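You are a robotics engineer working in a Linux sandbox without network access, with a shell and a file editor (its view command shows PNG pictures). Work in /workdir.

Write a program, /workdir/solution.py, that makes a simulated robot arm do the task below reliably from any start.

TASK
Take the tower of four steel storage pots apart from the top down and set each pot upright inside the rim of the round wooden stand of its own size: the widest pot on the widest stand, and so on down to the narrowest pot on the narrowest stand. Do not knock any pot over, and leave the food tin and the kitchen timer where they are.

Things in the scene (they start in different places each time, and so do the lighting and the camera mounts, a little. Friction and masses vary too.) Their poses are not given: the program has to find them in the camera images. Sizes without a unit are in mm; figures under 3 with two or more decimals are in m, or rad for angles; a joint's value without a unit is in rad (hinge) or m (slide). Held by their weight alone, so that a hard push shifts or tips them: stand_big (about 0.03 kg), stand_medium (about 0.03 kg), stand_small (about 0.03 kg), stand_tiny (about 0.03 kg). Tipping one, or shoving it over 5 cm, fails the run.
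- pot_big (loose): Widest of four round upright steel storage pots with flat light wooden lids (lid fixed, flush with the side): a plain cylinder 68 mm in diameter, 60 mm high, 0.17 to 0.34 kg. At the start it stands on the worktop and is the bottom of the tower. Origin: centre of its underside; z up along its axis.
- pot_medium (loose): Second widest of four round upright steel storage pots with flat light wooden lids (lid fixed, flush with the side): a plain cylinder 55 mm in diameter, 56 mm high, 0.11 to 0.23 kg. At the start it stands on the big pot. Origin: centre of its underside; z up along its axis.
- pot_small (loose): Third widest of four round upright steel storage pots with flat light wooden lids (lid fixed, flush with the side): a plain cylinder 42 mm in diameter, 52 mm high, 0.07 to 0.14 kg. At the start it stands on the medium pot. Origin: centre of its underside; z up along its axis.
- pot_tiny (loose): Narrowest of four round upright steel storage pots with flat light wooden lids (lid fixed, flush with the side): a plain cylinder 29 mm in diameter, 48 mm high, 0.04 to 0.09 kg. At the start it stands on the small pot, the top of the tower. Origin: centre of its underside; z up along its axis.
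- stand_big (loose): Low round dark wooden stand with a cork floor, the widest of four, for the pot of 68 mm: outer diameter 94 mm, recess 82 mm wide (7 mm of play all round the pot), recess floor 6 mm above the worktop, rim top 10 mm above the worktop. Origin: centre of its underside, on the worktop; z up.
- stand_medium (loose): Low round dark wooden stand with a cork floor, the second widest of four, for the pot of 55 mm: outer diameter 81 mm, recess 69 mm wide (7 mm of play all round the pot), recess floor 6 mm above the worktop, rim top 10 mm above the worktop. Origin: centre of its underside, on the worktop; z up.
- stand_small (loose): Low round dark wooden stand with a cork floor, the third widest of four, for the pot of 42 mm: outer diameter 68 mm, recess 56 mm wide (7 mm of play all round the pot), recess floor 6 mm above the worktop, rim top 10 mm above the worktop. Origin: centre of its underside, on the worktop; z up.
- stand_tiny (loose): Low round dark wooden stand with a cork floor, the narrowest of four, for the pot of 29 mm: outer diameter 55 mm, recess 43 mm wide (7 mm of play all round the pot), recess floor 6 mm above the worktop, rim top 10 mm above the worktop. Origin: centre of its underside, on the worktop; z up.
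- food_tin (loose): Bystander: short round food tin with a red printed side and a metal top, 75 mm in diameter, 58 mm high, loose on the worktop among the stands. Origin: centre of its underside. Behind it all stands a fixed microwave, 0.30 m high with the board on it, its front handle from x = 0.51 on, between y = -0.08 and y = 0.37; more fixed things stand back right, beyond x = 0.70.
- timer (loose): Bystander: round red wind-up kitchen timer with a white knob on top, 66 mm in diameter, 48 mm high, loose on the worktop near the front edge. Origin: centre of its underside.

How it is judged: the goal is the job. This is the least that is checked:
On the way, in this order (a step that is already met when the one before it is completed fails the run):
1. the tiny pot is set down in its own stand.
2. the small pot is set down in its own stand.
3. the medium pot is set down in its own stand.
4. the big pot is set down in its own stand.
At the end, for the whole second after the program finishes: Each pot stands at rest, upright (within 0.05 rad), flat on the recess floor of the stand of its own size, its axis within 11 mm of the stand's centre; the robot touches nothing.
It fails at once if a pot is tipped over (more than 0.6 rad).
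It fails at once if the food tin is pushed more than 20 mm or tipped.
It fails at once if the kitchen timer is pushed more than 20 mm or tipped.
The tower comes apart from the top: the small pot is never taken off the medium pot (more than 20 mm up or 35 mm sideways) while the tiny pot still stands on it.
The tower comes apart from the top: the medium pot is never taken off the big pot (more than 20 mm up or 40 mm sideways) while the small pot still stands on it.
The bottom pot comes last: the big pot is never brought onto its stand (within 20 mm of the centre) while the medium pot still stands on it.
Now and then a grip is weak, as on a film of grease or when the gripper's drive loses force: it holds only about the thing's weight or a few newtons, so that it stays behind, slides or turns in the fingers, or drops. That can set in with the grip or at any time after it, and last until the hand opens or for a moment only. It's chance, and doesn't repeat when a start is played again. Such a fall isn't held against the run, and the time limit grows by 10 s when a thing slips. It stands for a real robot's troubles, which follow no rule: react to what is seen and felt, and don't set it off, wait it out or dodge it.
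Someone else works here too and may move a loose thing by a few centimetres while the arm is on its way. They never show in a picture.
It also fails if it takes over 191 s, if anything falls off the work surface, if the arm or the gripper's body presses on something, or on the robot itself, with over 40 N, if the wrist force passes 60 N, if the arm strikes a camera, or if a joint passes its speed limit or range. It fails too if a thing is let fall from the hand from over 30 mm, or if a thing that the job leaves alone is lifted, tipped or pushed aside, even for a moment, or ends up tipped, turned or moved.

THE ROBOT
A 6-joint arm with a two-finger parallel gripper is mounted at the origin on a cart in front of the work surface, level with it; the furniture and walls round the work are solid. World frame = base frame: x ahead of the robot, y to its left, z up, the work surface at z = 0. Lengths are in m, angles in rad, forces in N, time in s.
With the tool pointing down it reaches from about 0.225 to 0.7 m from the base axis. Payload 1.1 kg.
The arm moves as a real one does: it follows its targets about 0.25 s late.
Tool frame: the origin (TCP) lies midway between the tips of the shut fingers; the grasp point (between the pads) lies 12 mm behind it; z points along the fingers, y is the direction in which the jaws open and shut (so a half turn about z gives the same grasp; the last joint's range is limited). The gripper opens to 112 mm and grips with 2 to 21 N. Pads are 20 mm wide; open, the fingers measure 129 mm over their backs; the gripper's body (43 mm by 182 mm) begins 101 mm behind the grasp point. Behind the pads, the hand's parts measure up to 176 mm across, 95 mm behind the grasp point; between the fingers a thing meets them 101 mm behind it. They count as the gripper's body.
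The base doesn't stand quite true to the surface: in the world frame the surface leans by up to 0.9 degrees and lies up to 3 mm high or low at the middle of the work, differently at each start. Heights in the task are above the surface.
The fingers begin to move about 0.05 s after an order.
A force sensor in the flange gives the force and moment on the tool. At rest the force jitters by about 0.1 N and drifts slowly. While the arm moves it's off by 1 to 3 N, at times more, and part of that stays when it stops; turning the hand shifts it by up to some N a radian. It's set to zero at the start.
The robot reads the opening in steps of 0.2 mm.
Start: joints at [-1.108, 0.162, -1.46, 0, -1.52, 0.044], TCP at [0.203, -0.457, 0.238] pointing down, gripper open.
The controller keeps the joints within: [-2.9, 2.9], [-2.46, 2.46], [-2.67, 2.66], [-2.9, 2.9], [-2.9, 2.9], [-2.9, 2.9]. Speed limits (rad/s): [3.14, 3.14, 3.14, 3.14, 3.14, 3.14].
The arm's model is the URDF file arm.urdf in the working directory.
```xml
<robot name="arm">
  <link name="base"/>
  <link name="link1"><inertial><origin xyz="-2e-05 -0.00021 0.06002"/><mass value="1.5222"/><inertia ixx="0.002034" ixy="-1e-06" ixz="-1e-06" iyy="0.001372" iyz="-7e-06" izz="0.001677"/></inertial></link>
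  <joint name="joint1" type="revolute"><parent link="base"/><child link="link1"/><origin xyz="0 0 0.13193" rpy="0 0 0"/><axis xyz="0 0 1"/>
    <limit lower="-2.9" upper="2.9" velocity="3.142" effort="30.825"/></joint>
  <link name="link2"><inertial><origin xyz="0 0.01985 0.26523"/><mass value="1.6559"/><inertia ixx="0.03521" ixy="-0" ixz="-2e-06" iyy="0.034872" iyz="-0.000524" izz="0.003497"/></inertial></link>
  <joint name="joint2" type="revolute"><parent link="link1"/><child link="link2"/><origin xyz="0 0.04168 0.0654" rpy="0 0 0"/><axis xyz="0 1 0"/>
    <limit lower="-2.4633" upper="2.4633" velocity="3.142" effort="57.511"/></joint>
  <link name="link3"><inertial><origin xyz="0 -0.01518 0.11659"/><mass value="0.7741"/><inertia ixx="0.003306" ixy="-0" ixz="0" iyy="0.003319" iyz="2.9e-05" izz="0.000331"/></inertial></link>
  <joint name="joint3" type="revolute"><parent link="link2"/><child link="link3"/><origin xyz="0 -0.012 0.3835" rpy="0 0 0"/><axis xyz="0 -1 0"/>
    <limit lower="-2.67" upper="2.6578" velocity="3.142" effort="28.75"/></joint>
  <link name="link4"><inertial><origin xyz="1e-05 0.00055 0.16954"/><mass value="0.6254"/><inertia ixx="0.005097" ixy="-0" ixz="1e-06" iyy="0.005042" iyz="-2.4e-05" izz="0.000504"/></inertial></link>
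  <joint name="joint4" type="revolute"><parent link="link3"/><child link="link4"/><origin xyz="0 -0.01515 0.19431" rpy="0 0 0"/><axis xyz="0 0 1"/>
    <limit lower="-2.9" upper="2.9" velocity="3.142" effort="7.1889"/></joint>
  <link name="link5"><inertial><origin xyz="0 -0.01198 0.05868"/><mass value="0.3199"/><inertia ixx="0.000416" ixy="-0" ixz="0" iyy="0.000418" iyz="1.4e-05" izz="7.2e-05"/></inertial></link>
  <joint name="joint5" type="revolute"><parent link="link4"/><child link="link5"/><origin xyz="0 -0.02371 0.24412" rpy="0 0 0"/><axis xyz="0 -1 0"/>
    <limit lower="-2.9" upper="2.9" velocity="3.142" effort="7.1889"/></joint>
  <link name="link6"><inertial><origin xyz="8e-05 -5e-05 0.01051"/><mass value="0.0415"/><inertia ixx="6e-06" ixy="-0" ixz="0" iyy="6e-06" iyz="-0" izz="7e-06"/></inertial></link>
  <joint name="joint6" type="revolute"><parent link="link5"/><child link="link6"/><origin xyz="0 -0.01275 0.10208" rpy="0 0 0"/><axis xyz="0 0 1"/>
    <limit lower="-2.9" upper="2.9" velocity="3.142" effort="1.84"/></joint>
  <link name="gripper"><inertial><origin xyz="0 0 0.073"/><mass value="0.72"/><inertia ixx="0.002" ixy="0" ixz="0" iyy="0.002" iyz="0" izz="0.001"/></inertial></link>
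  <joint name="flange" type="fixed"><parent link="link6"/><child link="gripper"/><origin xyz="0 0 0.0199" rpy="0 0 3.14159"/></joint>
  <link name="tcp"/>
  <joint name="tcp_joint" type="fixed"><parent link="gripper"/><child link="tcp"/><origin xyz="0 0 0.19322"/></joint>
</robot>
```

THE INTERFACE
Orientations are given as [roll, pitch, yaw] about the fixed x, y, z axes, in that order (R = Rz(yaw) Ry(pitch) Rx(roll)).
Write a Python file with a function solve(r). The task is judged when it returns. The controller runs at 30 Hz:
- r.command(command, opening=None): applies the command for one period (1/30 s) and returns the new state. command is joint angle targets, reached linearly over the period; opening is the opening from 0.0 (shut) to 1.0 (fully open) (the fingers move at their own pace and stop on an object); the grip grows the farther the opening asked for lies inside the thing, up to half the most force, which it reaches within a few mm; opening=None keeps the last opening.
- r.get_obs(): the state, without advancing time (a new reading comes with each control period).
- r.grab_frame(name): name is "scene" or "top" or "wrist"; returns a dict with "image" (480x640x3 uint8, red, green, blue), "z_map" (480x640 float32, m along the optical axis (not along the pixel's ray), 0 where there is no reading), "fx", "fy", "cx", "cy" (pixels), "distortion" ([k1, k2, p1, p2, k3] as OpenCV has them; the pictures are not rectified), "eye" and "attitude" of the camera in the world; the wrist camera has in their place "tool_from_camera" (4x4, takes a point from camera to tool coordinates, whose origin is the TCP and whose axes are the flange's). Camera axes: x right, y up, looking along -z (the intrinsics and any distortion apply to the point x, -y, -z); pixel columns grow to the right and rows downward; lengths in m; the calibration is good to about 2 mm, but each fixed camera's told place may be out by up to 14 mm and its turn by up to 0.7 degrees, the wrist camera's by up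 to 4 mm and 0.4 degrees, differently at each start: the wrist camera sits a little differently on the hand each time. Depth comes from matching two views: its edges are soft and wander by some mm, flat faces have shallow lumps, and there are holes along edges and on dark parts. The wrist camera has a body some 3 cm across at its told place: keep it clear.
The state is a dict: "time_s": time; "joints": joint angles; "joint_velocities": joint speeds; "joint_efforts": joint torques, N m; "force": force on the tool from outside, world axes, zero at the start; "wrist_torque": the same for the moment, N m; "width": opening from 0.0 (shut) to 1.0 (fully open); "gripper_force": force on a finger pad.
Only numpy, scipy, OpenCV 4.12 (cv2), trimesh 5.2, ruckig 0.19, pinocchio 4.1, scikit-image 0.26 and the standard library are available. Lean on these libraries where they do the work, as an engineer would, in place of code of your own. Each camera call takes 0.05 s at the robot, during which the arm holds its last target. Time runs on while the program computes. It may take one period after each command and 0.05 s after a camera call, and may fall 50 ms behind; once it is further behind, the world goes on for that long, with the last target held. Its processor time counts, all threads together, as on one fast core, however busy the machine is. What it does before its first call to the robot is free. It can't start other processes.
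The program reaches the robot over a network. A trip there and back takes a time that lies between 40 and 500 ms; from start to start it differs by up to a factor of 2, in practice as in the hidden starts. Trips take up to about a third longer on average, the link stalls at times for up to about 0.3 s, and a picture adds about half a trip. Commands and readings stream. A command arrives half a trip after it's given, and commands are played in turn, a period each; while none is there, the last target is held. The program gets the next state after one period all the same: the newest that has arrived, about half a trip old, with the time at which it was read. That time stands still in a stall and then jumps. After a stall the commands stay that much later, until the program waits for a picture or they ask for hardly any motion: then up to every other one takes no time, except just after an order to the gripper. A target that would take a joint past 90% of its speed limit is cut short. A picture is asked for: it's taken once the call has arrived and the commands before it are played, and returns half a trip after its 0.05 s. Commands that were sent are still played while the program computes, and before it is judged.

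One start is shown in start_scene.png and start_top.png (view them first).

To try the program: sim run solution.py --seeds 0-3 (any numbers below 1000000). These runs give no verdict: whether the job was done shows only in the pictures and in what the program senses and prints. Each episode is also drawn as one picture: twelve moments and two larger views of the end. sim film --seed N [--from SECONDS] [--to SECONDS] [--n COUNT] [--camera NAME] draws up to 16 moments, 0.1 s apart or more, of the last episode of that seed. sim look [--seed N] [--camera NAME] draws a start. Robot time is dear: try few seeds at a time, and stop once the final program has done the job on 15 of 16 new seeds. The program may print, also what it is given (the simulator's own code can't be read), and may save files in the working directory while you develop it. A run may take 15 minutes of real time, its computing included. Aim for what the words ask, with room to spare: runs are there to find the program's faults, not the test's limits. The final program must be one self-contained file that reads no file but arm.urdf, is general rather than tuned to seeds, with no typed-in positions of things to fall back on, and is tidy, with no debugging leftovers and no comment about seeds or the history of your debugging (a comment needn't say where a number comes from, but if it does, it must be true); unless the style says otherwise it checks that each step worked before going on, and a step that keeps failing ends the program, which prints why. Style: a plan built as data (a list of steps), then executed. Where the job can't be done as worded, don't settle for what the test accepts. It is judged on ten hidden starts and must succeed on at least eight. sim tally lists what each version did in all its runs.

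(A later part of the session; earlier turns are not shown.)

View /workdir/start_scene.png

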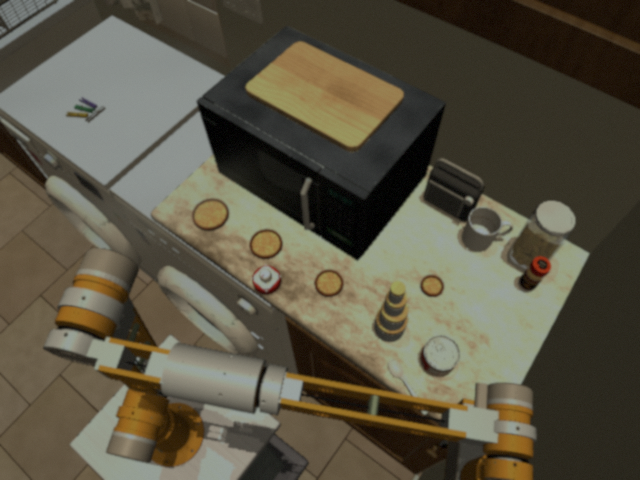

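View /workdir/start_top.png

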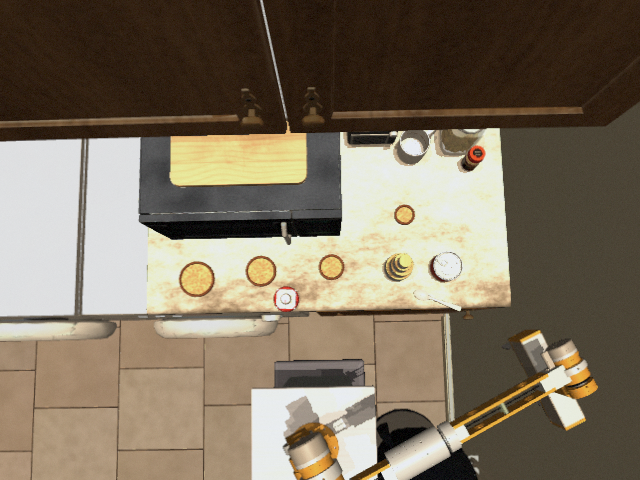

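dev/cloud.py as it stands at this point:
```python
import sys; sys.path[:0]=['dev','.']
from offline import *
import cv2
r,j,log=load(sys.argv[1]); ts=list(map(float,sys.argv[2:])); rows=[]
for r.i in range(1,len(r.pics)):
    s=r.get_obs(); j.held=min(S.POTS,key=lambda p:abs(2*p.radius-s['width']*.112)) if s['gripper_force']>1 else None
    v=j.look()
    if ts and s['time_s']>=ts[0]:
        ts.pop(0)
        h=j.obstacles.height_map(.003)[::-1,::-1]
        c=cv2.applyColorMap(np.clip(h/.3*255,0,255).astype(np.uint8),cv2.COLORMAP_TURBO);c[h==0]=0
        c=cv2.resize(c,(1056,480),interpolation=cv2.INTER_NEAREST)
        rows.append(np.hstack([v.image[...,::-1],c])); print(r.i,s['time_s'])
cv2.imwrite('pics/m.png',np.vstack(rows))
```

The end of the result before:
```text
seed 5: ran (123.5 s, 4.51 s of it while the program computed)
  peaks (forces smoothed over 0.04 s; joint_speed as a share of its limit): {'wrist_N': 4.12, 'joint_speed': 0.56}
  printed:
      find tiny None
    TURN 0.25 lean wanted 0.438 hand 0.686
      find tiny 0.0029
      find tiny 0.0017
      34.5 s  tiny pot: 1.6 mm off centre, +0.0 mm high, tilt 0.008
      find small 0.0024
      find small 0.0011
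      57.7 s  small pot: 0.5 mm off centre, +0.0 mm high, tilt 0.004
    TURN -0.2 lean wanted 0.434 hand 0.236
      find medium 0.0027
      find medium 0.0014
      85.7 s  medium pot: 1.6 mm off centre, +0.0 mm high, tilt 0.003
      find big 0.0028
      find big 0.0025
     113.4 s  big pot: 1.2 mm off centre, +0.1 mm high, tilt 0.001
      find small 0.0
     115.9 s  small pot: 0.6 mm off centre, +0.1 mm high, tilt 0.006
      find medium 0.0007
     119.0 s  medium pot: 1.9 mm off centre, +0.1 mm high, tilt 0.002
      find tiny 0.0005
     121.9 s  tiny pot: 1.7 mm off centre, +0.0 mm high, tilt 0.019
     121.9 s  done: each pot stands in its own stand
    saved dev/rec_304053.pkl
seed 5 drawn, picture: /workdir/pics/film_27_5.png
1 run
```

```bash
cd /workdir; md5sum solution.py; sim run solution.py --seeds 100-107 | tee dev/final1.txt | grep -v printed
```

```text
5136c6aae94edbf18dcd4c99c6f471b7  solution.py
seed 100: ran (103.83 s, 3.79 s of it while the program computed)
  peaks (forces smoothed over 0.04 s; joint_speed as a share of its limit): {'wrist_N': 3.59, 'joint_speed': 0.54}
      31.3 s  tiny pot: 0.7 mm off centre, +0.1 mm high, tilt 0.019
      51.8 s  small pot: 0.3 mm off centre, +0.1 mm high, tilt 0.007
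      72.5 s  medium pot: 0.6 mm off centre, +0.1 mm high, tilt 0.001
      93.4 s  big pot: 0.2 mm off centre, +0.1 mm high, tilt 0.002
      96.8 s  tiny pot: 0.5 mm off centre, +0.1 mm high, tilt 0.017
      99.5 s  medium pot: 0.2 mm off centre, +0.1 mm high, tilt 0.001
     102.3 s  small pot: 0.5 mm off centre, +0.1 mm high, tilt 0.002
     102.3 s  done: each pot stands in its own stand
seed 101: ran (106.15 s, 3.29 s of it while the program computed)
  peaks (forces smoothed over 0.04 s; joint_speed as a share of its limit): {'wrist_N': 3.98, 'joint_speed': 0.56}
      32.4 s  tiny pot: 2.4 mm off centre, -0.1 mm high, tilt 0.015
      53.7 s  small pot: 2.3 mm off centre, -0.2 mm high, tilt 0.004
      74.3 s  medium pot: 1.5 mm off centre, -0.2 mm high, tilt 0.003
      97.1 s  big pot: 1.6 mm off centre, -0.2 mm high, tilt 0.001
      99.4 s  tiny pot: 2.9 mm off centre, -0.2 mm high, tilt 0.009
     101.7 s  medium pot: 1.3 mm off centre, -0.2 mm high, tilt 0.003
     104.7 s  small pot: 2.0 mm off centre, -0.2 mm high, tilt 0.004
     104.7 s  done: each pot stands in its own stand
seed 102: ran (106.72 s, 3.72 s of it while the program computed)
  peaks (forces smoothed over 0.04 s; joint_speed as a share of its limit): {'wrist_N': 4.31, 'joint_speed': 0.51}; upsets: ['stand_tiny was moved 26 mm at 13.5 s']
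      33.9 s  tiny pot: 0.8 mm off centre, -0.0 mm high, tilt 0.009
      54.8 s  small pot: 1.0 mm off centre, -0.0 mm high, tilt 0.001
      75.1 s  medium pot: 0.9 mm off centre, +0.0 mm high, tilt 0.002
      96.6 s  big pot: 1.3 mm off centre, -0.0 mm high, tilt 0.001
     100.1 s  medium pot: 1.0 mm off centre, -0.0 mm high, tilt 0.002
     102.7 s  small pot: 0.9 mm off centre, -0.1 mm high, tilt 0.004
     105.2 s  tiny pot: 0.6 mm off centre, -0.0 mm high, tilt 0.011
     105.2 s  done: each pot stands in its own stand
seed 103: ran (103.58 s, 3.52 s of it while the program computed)
  peaks (forces smoothed over 0.04 s; joint_speed as a share of its limit): {'wrist_N': 4.71, 'joint_speed': 0.57}; upsets: ['stand_tiny was moved 18 mm at 21.9 s']
      25.1 s  aim (tiny pot): the stand has been moved
      34.0 s  tiny pot: 1.6 mm off centre, +0.1 mm high, tilt 0.013
      55.2 s  small pot: 0.3 mm off centre, +0.0 mm high, tilt 0.005
      75.0 s  medium pot: 1.4 mm off centre, +0.1 mm high, tilt 0.002
      95.0 s  big pot: 0.8 mm off centre, +0.1 mm high, tilt 0.003
      97.2 s  medium pot: 1.3 mm off centre, +0.1 mm high, tilt 0.002
      99.8 s  small pot: 0.8 mm off centre, +0.1 mm high, tilt 0.002
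     102.1 s  tiny pot: 1.3 mm off centre, +0.1 mm high, tilt 0.009
     102.1 s  done: each pot stands in its own stand
seed 104: ran (114.45 s, 3.89 s of it while the program computed)
  peaks (forces smoothed over 0.04 s; joint_speed as a share of its limit): {'wrist_N': 4.07, 'joint_speed': 0.56}
      33.3 s  tiny pot: 0.5 mm off centre, -0.2 mm high, tilt 0.010
      54.2 s  small pot: 0.6 mm off centre, -0.2 mm high, tilt 0.006
      74.1 s  medium pot: 1.5 mm off centre, -0.3 mm high, tilt 0.002
      84.8 s  lift (big pot): the pot slips: it rose 1 mm, grip 8.1 N
     105.1 s  big pot: 0.9 mm off centre, -0.3 mm high, tilt 0.001
     108.2 s  small pot: 0.6 mm off centre, -0.3 mm high, tilt 0.000
     110.5 s  medium pot: 1.0 mm off centre, -0.3 mm high, tilt 0.004
     113.0 s  tiny pot: 0.9 mm off centre, -0.1 mm high, tilt 0.008
     113.0 s  done: each pot stands in its own stand
seed 105: ran (100.46 s, 3.48 s of it while the program computed)
  peaks (forces smoothed over 0.04 s; joint_speed as a share of its limit): {'wrist_N': 3.28, 'joint_speed': 0.55}; upsets: ['stand_tiny was moved 29 mm at 20.3 s']
      30.3 s  tiny pot: 0.9 mm off centre, +0.2 mm high, tilt 0.014
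      51.1 s  small pot: 0.6 mm off centre, +0.2 mm high, tilt 0.008
      71.6 s  medium pot: 1.0 mm off centre, +0.3 mm high, tilt 0.004
      92.0 s  big pot: 0.3 mm off centre, +0.3 mm high, tilt 0.003
      94.1 s  small pot: 0.9 mm off centre, +0.3 mm high, tilt 0.004
      96.3 s  tiny pot: 0.9 mm off centre, +0.2 mm high, tilt 0.011
      99.0 s  medium pot: 0.4 mm off centre, +0.2 mm high, tilt 0.004
      99.0 s  done: each pot stands in its own stand
seed 106: ran (115.32 s, 3.78 s of it while the program computed)
  peaks (forces smoothed over 0.04 s; joint_speed as a share of its limit): {'wrist_N': 3.55, 'joint_speed': 0.55}
      21.0 s  carry (tiny pot): the pot fell out of the fingers
      42.3 s  tiny pot: 0.7 mm off centre, -0.2 mm high, tilt 0.005
      63.2 s  small pot: 1.8 mm off centre, -0.1 mm high, tilt 0.002
      84.4 s  medium pot: 1.3 mm off centre, -0.1 mm high, tilt 0.003
     105.3 s  big pot: 1.5 mm off centre, -0.2 mm high, tilt 0.000
     108.5 s  medium pot: 1.3 mm off centre, -0.1 mm high, tilt 0.004
     111.1 s  tiny pot: 0.8 mm off centre, -0.2 mm high, tilt 0.003
     113.8 s  small pot: 1.8 mm off centre, -0.1 mm high, tilt 0.006
     113.8 s  done: each pot stands in its own stand
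seed 107: ran (103.74 s, 3.78 s of it while the program computed)
  peaks (forces smoothed over 0.04 s; joint_speed as a share of its limit): {'wrist_N': 3.93, 'joint_speed': 0.58}
      31.7 s  tiny pot: 0.7 mm off centre, +0.1 mm high, tilt 0.008
      52.9 s  small pot: 1.9 mm off centre, +0.0 mm high, tilt 0.009
      73.6 s  medium pot: 1.1 mm off centre, +0.1 mm high, tilt 0.001
      93.6 s  big pot: 1.1 mm off centre, +0.0 mm high, tilt 0.001
      96.8 s  medium pot: 1.5 mm off centre, +0.0 mm high, tilt 0.003
      99.0 s  tiny pot: 0.8 mm off centre, +0.1 mm high, tilt 0.014
     102.2 s  small pot: 1.9 mm off centre, +0.1 mm high, tilt 0.003
     102.2 s  done: each pot stands in its own stand
seed 100 drawn, picture: /workdir/pics/film_35_100.png
seed 101 drawn, picture: /workdir/pics/film_35_101.png
seed 102 drawn, picture: /workdir/pics/film_35_102.png
seed 103 drawn, picture: /workdir/pics/film_35_103.png
seed 104 drawn, picture: /workdir/pics/film_35_104.png
seed 105 drawn, picture: /workdir/pics/film_35_105.png
seed 106 drawn, picture: /workdir/pics/film_35_106.png
seed 107 drawn, picture: /workdir/pics/film_35_107.png
8 run
```

```bash
cd /workdir; sim film --seed 106 --from 18.5 --to 24.5 --n 12 --camera wrist; sim run solution.py --seeds 108-115 | tee dev/final2.txt | grep -v printed
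```

```text
picture: /workdir/pics/part_2_106.png
seed 108: ran (99.36 s, 3.98 s of it while the program computed)
  peaks (forces smoothed over 0.04 s; joint_speed as a share of its limit): {'wrist_N': 4.01, 'joint_speed': 0.57}; upsets: ['stand_tiny was moved 27 mm at 21.6 s']
      31.6 s  tiny pot: 2.1 mm off centre, -0.1 mm high, tilt 0.007
      51.5 s  small pot: 1.4 mm off centre, -0.1 mm high, tilt 0.007
      71.2 s  medium pot: 1.6 mm off centre, -0.1 mm high, tilt 0.002
      90.9 s  big pot: 1.7 mm off centre, -0.1 mm high, tilt 0.001
      93.6 s  small pot: 1.0 mm off centre, -0.1 mm high, tilt 0.001
      95.7 s  medium pot: 1.5 mm off centre, -0.1 mm high, tilt 0.001
      97.9 s  tiny pot: 2.5 mm off centre, -0.0 mm high, tilt 0.011
      97.9 s  done: each pot stands in its own stand
seed 109: ran (102.29 s, 3.63 s of it while the program computed)
  peaks (forces smoothed over 0.04 s; joint_speed as a share of its limit): {'wrist_N': 2.76, 'joint_speed': 0.54}
      31.2 s  tiny pot: 1.1 mm off centre, +0.2 mm high, tilt 0.013
      53.1 s  small pot: 1.4 mm off centre, +0.1 mm high, tilt 0.005
      73.9 s  medium pot: 0.3 mm off centre, +0.2 mm high, tilt 0.002
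      92.8 s  big pot: 1.1 mm off centre, +0.2 mm high, tilt 0.002
      95.9 s  small pot: 1.2 mm off centre, +0.2 mm high, tilt 0.003
      98.0 s  tiny pot: 1.4 mm off centre, +0.2 mm high, tilt 0.006
     100.8 s  medium pot: 0.2 mm off centre, +0.2 mm high, tilt 0.001
     100.8 s  done: each pot stands in its own stand
seed 110: ran (96.22 s, 3.8 s of it while the program computed)
  peaks (forces smoothed over 0.04 s; joint_speed as a share of its limit): {'wrist_N': 4.16, 'joint_speed': 0.53}
      30.9 s  tiny pot: 2.0 mm off centre, -0.2 mm high, tilt 0.009
      50.4 s  small pot: 2.0 mm off centre, -0.2 mm high, tilt 0.004
      69.0 s  medium pot: 2.4 mm off centre, -0.2 mm high, tilt 0.001
      88.0 s  big pot: 2.0 mm off centre, -0.2 mm high, tilt 0.000
      90.2 s  small pot: 1.7 mm off centre, -0.2 mm high, tilt 0.003
      92.3 s  medium pot: 2.0 mm off centre, -0.2 mm high, tilt 0.002
      94.8 s  tiny pot: 1.5 mm off centre, -0.2 mm high, tilt 0.010
      94.8 s  done: each pot stands in its own stand
seed 111: ran (93.34 s, 3.55 s of it while the program computed)
  peaks (forces smoothed over 0.04 s; joint_speed as a share of its limit): {'wrist_N': 3.51, 'joint_speed': 0.51}
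      29.6 s  tiny pot: 0.8 mm off centre, +0.1 mm high, tilt 0.002
      47.8 s  small pot: 0.3 mm off centre, +0.1 mm high, tilt 0.005
      65.9 s  medium pot: 1.5 mm off centre, +0.1 mm high, tilt 0.001
      84.6 s  big pot: 0.9 mm off centre, +0.1 mm high, tilt 0.000
      87.5 s  small pot: 0.4 mm off centre, +0.1 mm high, tilt 0.004
      89.6 s  medium pot: 1.2 mm off centre, +0.1 mm high, tilt 0.002
      91.9 s  tiny pot: 0.8 mm off centre, +0.0 mm high, tilt 0.010
      91.9 s  done: each pot stands in its own stand
seed 112: ran (108.26 s, 3.57 s of it while the program computed)
  peaks (forces smoothed over 0.04 s; joint_speed as a share of its limit): {'wrist_N': 3.62, 'joint_speed': 0.55}
      30.6 s  tiny pot: 1.9 mm off centre, -0.2 mm high, tilt 0.005
      50.1 s  small pot: 1.2 mm off centre, -0.2 mm high, tilt 0.007
      62.3 s  lift (medium pot): the pot slips: it rose 11 mm, grip 10.5 N
      80.2 s  medium pot: 1.7 mm off centre, -0.2 mm high, tilt 0.003
      98.9 s  big pot: 1.7 mm off centre, -0.2 mm high, tilt 0.001
     101.6 s  small pot: 1.3 mm off centre, -0.2 mm high, tilt 0.008
     104.6 s  medium pot: 1.6 mm off centre, -0.2 mm high, tilt 0.002
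     106.8 s  tiny pot: 1.9 mm off centre, -0.2 mm high, tilt 0.006
     106.8 s  done: each pot stands in its own stand
seed 113: ran (92.58 s, 3.57 s of it while the program computed)
  peaks (forces smoothed over 0.04 s; joint_speed as a share of its limit): {'wrist_N': 3.37, 'joint_speed': 0.52}
      28.5 s  tiny pot: 0.0 mm off centre, +0.2 mm high, tilt 0.006
      47.6 s  small pot: 0.6 mm off centre, +0.2 mm high, tilt 0.001
      65.9 s  medium pot: 0.6 mm off centre, +0.2 mm high, tilt 0.002
      83.9 s  big pot: 0.8 mm off centre, +0.2 mm high, tilt 0.003
      86.9 s  tiny pot: 0.3 mm off centre, +0.2 mm high, tilt 0.012
      89.0 s  small pot: 1.0 mm off centre, +0.2 mm high, tilt 0.005
      91.1 s  medium pot: 0.9 mm off centre, +0.2 mm high, tilt 0.002
      91.1 s  done: each pot stands in its own stand
seed 114: ran (115.83 s, 4.0 s of it while the program computed)
  peaks (forces smoothed over 0.04 s; joint_speed as a share of its limit): {'wrist_N': 4.06, 'joint_speed': 0.57}
      32.7 s  tiny pot: 1.5 mm off centre, -0.2 mm high, tilt 0.013
      42.6 s  lift (small pot): the pot slips: it rose 0 mm, grip 3.5 N
      63.1 s  small pot: 2.3 mm off centre, -0.2 mm high, tilt 0.005
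      85.8 s  medium pot: 2.7 mm off centre, -0.3 mm high, tilt 0.001
     106.8 s  big pot: 1.2 mm off centre, -0.2 mm high, tilt 0.003
     109.6 s  tiny pot: 1.8 mm off centre, -0.2 mm high, tilt 0.006
     112.0 s  medium pot: 2.8 mm off centre, -0.2 mm high, tilt 0.003
     114.3 s  small pot: 2.0 mm off centre, -0.2 mm high, tilt 0.001
     114.3 s  done: each pot stands in its own stand
seed 115: ran (95.27 s, 3.64 s of it while the program computed)
  peaks (forces smoothed over 0.04 s; joint_speed as a share of its limit): {'wrist_N': 2.86, 'joint_speed': 0.53}
      30.1 s  tiny pot: 0.5 mm off centre, +0.2 mm high, tilt 0.007
      49.7 s  small pot: 0.1 mm off centre, +0.2 mm high, tilt 0.003
      68.8 s  medium pot: 0.9 mm off centre, +0.3 mm high, tilt 0.003
      87.2 s  big pot: 0.5 mm off centre, +0.3 mm high, tilt 0.002
      89.4 s  medium pot: 0.7 mm off centre, +0.3 mm high, tilt 0.001
      91.7 s  tiny pot: 0.5 mm off centre, +0.2 mm high, tilt 0.023
      93.8 s  small pot: 0.8 mm off centre, +0.3 mm high, tilt 0.002
      93.8 s  done: each pot stands in its own stand
seed 108 drawn, picture: /workdir/pics/film_43_108.png
seed 109 drawn, picture: /workdir/pics/film_43_109.png
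seed 110 drawn, picture: /workdir/pics/film_43_110.png
seed 111 drawn, picture: /workdir/pics/film_43_111.png
seed 112 drawn, picture: /workdir/pics/film_43_112.png
seed 113 drawn, picture: /workdir/pics/film_43_113.png
seed 114 drawn, picture: /workdir/pics/film_43_114.png
seed 115 drawn, picture: /workdir/pics/film_43_115.png
8 run
```

```bash
cd /workdir; python - <<'E'
import subprocess,cv2,glob,numpy as np
T=[]
for s in range(100,116):
    a=cv2.imread(subprocess.run(f'sim look --seed {s} --camera top',shell=True,capture_output=True,text=True).stdout.split()[-1])
    b=cv2.resize(cv2.imread(glob.glob(f'pics/film_*_{s}.png')[0])[675:,600:],(640,480))
    t=np.hstack([a[170:325,130:520],b[170:325,130:520]]);cv2.putText(t,str(s),(3,16),0,.6,(0,255,255),2);T.append(t)
cv2.imwrite('pics/m.png',np.vstack([np.hstack(T[i:i+2]) for i in range(0,16,2)]))
E
md5sum solution.py; sim tally; grep -niE "dev|seed|debug" solution.py; wc -l solution.py
```

View /workdir/pics/m.png

View /workdir/pics/part_2_106.png

```text
5136c6aae94edbf18dcd4c99c6f471b7  solution.py
version 1, dev/probe0.py: 1 runs, on seeds 1; peak wrist force 0 N, highest fall 0 mm, largest shift of a thing to be left alone 0 mm
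version 2, dev/probe1.py: 1 runs, on seeds 1; peak wrist force 6 N, highest fall 0 mm, largest shift of a thing to be left alone 0 mm
version 3, dev/rec.py: 1 runs, on seeds 1; peak wrist force 9 N, highest fall 0 mm, largest shift of a thing to be left alone 0 mm
version 4, dev/rec.py: 19 runs, on seeds 2-16; peak wrist force 9 N, highest fall 0 mm, largest shift of a thing to be left alone 0 mm
version 5, dev/drop.py: 2 runs, on seeds 16-17; peak wrist force 44 N, highest fall 734 mm, largest shift of a thing to be left alone 0 mm
version 6, dev/drop.py: 2 runs, on seeds 17-18; peak wrist force 9 N, highest fall 32 mm, largest shift of a thing to be left alone 0 mm
version 7, dev/stress.py: 1 runs, on seeds 5; peak wrist force 4 N, highest fall 0 mm, largest shift of a thing to be left alone 0 mm
version 8, solution.py as it stands: 16 runs, on seeds 100-115; peak wrist force 5 N, highest fall 4 mm, largest shift of a thing to be left alone 0 mm
813 solution.py
```

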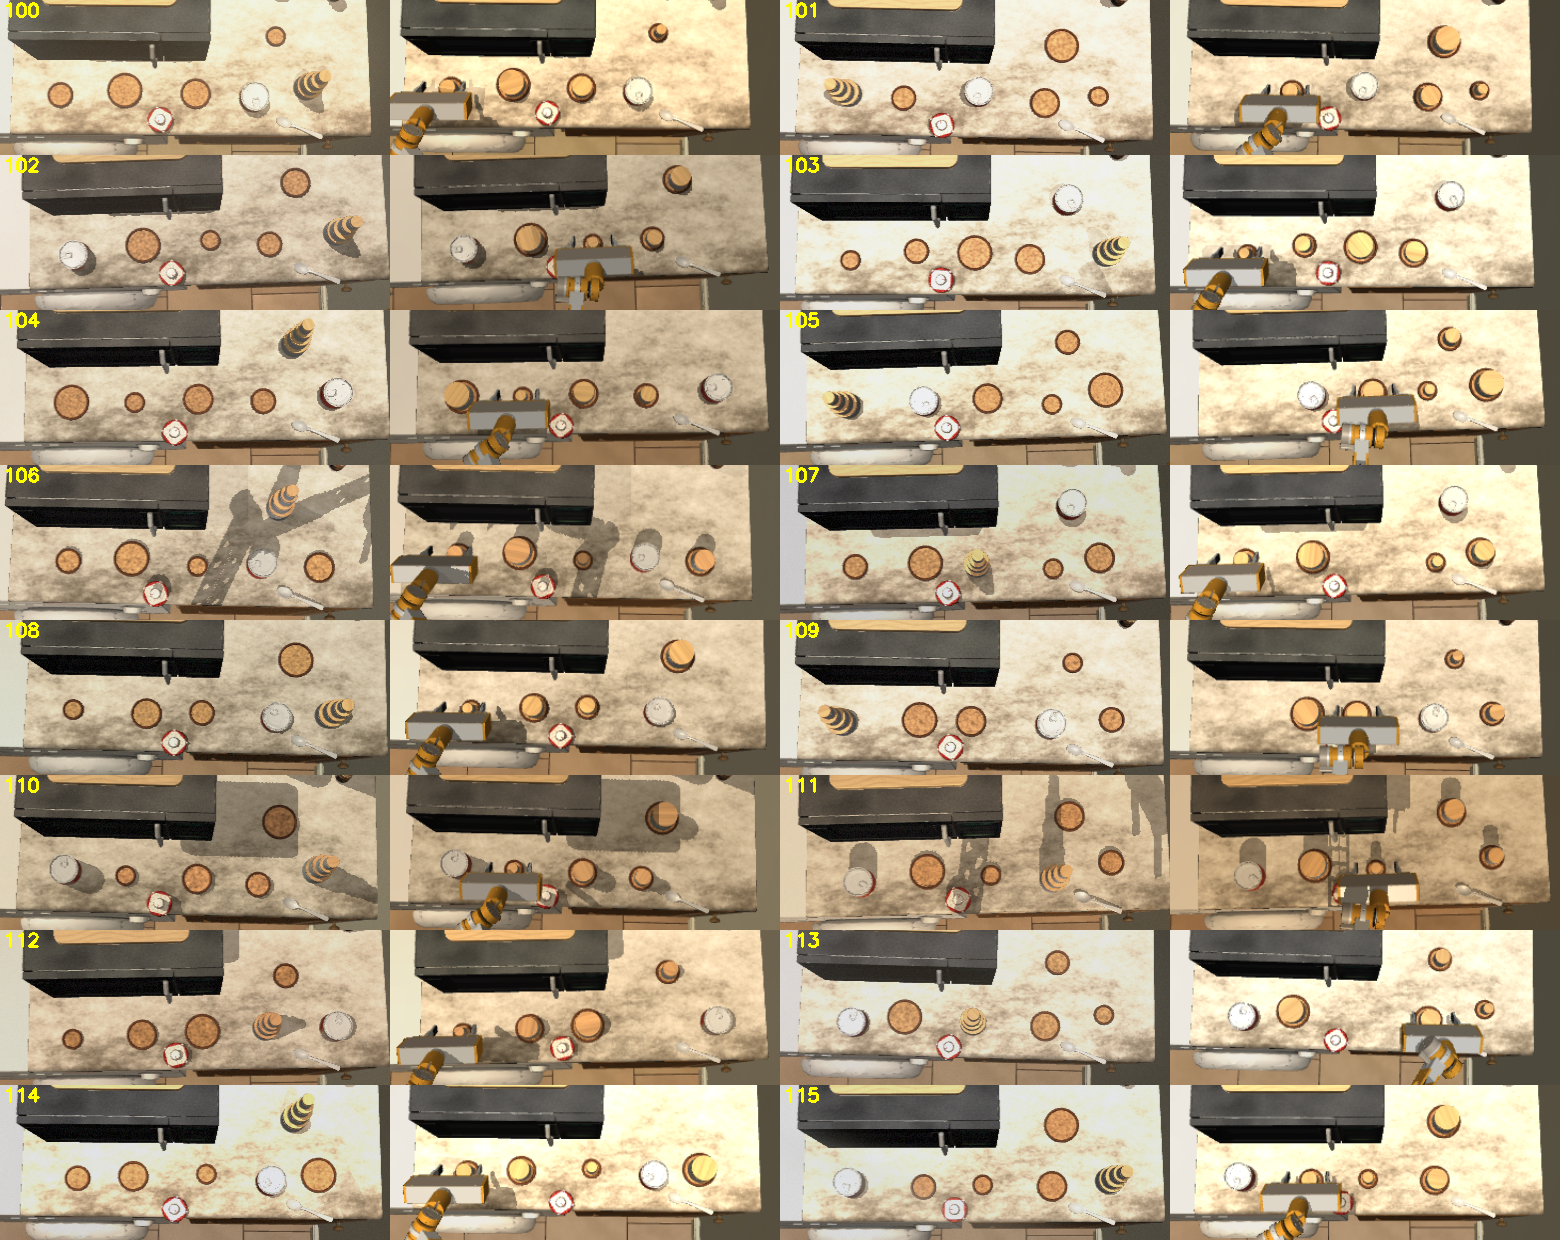

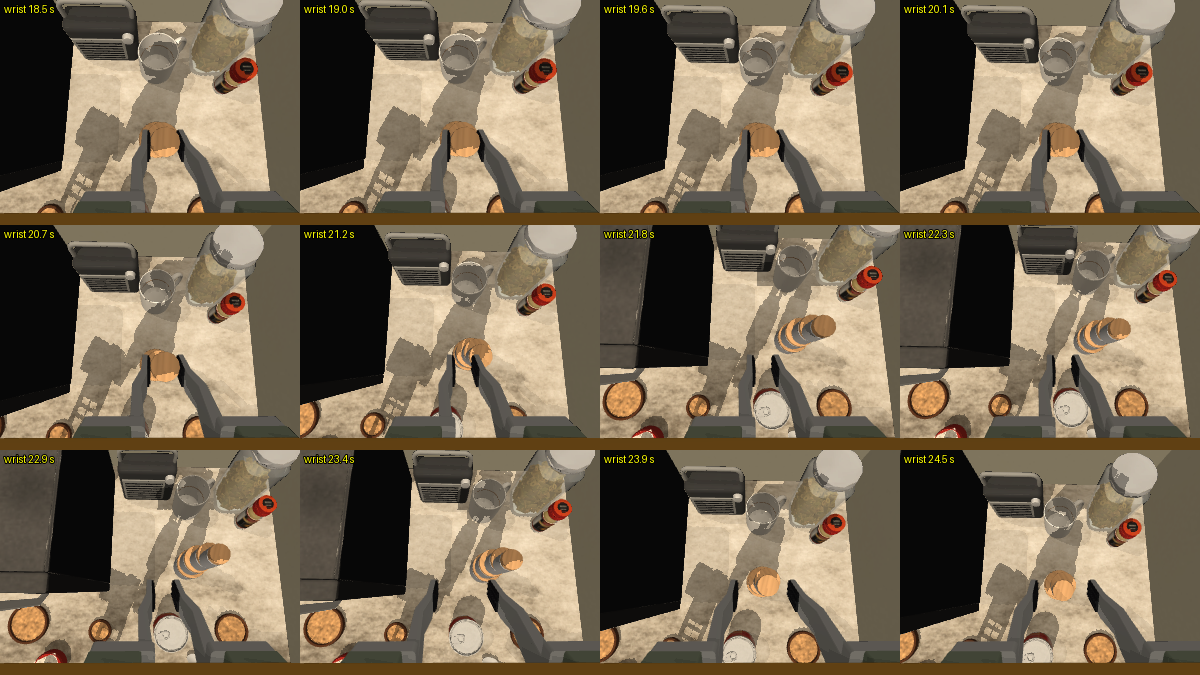

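```bash
cd /workdir; rm -f dev/*.pkl; grep -oE "^ *def \w+" solution.py | sort | uniq -d; grep -n "#" solution.py; grep -n "open(\|import " solution.py; md5sum solution.py
```

```text
    def __init__
32:PLAY, RIM_WIDTH = 0.007, 0.006      # gap between a pot and the rim of its stand; the rim itself
33:FLOOR, RIM = 0.006, 0.010           # heights of a stand's floor and rim
34:WORK_MIN, WORK_MAX = np.array([0.25, -0.60]), np.array([0.80, 0.50])    # region that is mapped
35:FIXTURES_X = 0.70                   # only fixed things stand beyond this
38:JOINT_SPEED = 2.3                   # rad/s, the most that is asked of a joint
41:FIRM_GRIP = 8.0                     # N on a pad; a sound grip reads 10.5
43:SURVEY_POSES = [np.array([x, y, 0.30, 0.0, LEAN])       # viewpoints that cover the worktop
45:GRIP_HEIGHT = 0.027                 # grasp point above the underside of a pot
46:HOVER = 0.045                       # grasp point above a lid when looking at it
47:FINGER_GAP = 0.013                  # between each open finger and the pot
49:CREEP = 0.0015                      # height from which a pot is set down by feel
50:HEADROOM = 0.02                     # under the hand as it travels
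51:CARRY_GAP = 0.035                   # under a carried pot: about as far as it can slide in the fingers
52:PEEK_GAP = 0.008                    # under it beside its stand: should it slide, it stays in the fingers
53:MAX_FAILURES = 5                    # of any one step
55:MM = 0.001                          # also the pixel size of the straightened pictures
56:FULL_EDGE = 0.1                     # change per pixel from which an edge counts in full
68:# ---------------------------------------------------------------------------------- geometry
123:# ---------------------------------------------------------------------------------- the arm
233:# ---------------------------------------------------------------------------------- vision
386:            edge = (pot.radius - MM, -1)        # soft depth edges shrink a lid a little
396:# ---------------------------------------------------------------------------------- free space
484:        # Rise once and sink once, at a limited and smoothed rate, never lower than is needed.
497:# ---------------------------------------------------------------------------------- the job
507:        self.lids = {}          # pot -> where its lid was last seen, or is expected
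508:        self.stands = {}        # pot -> where the floor of its stand was last seen
511:        self.held = None        # the pot in the fingers
512:        self.base = None        # the middle of its underside, in the hand frame
513:        self.lean = LEAN        # the lean of the hand at which it is upright
585:        if abs(turn) < 0.03:        # within the noise of the measurement
589:        self.base[1] = 0.0          # the jaws centre it
646:    # The steps.
10:from collections import Counter
11:from functools import cached_property
12:from itertools import cycle
13:from typing import Callable, NamedTuple
15:import cv2
16:import numpy as np
17:import pinocchio as pin
18:import ruckig
19:from scipy import ndimage
20:from scipy.spatial import KDTree
21:from scipy.spatial.transform import Rotation
5136c6aae94edbf18dcd4c99c6f471b7  solution.py
```

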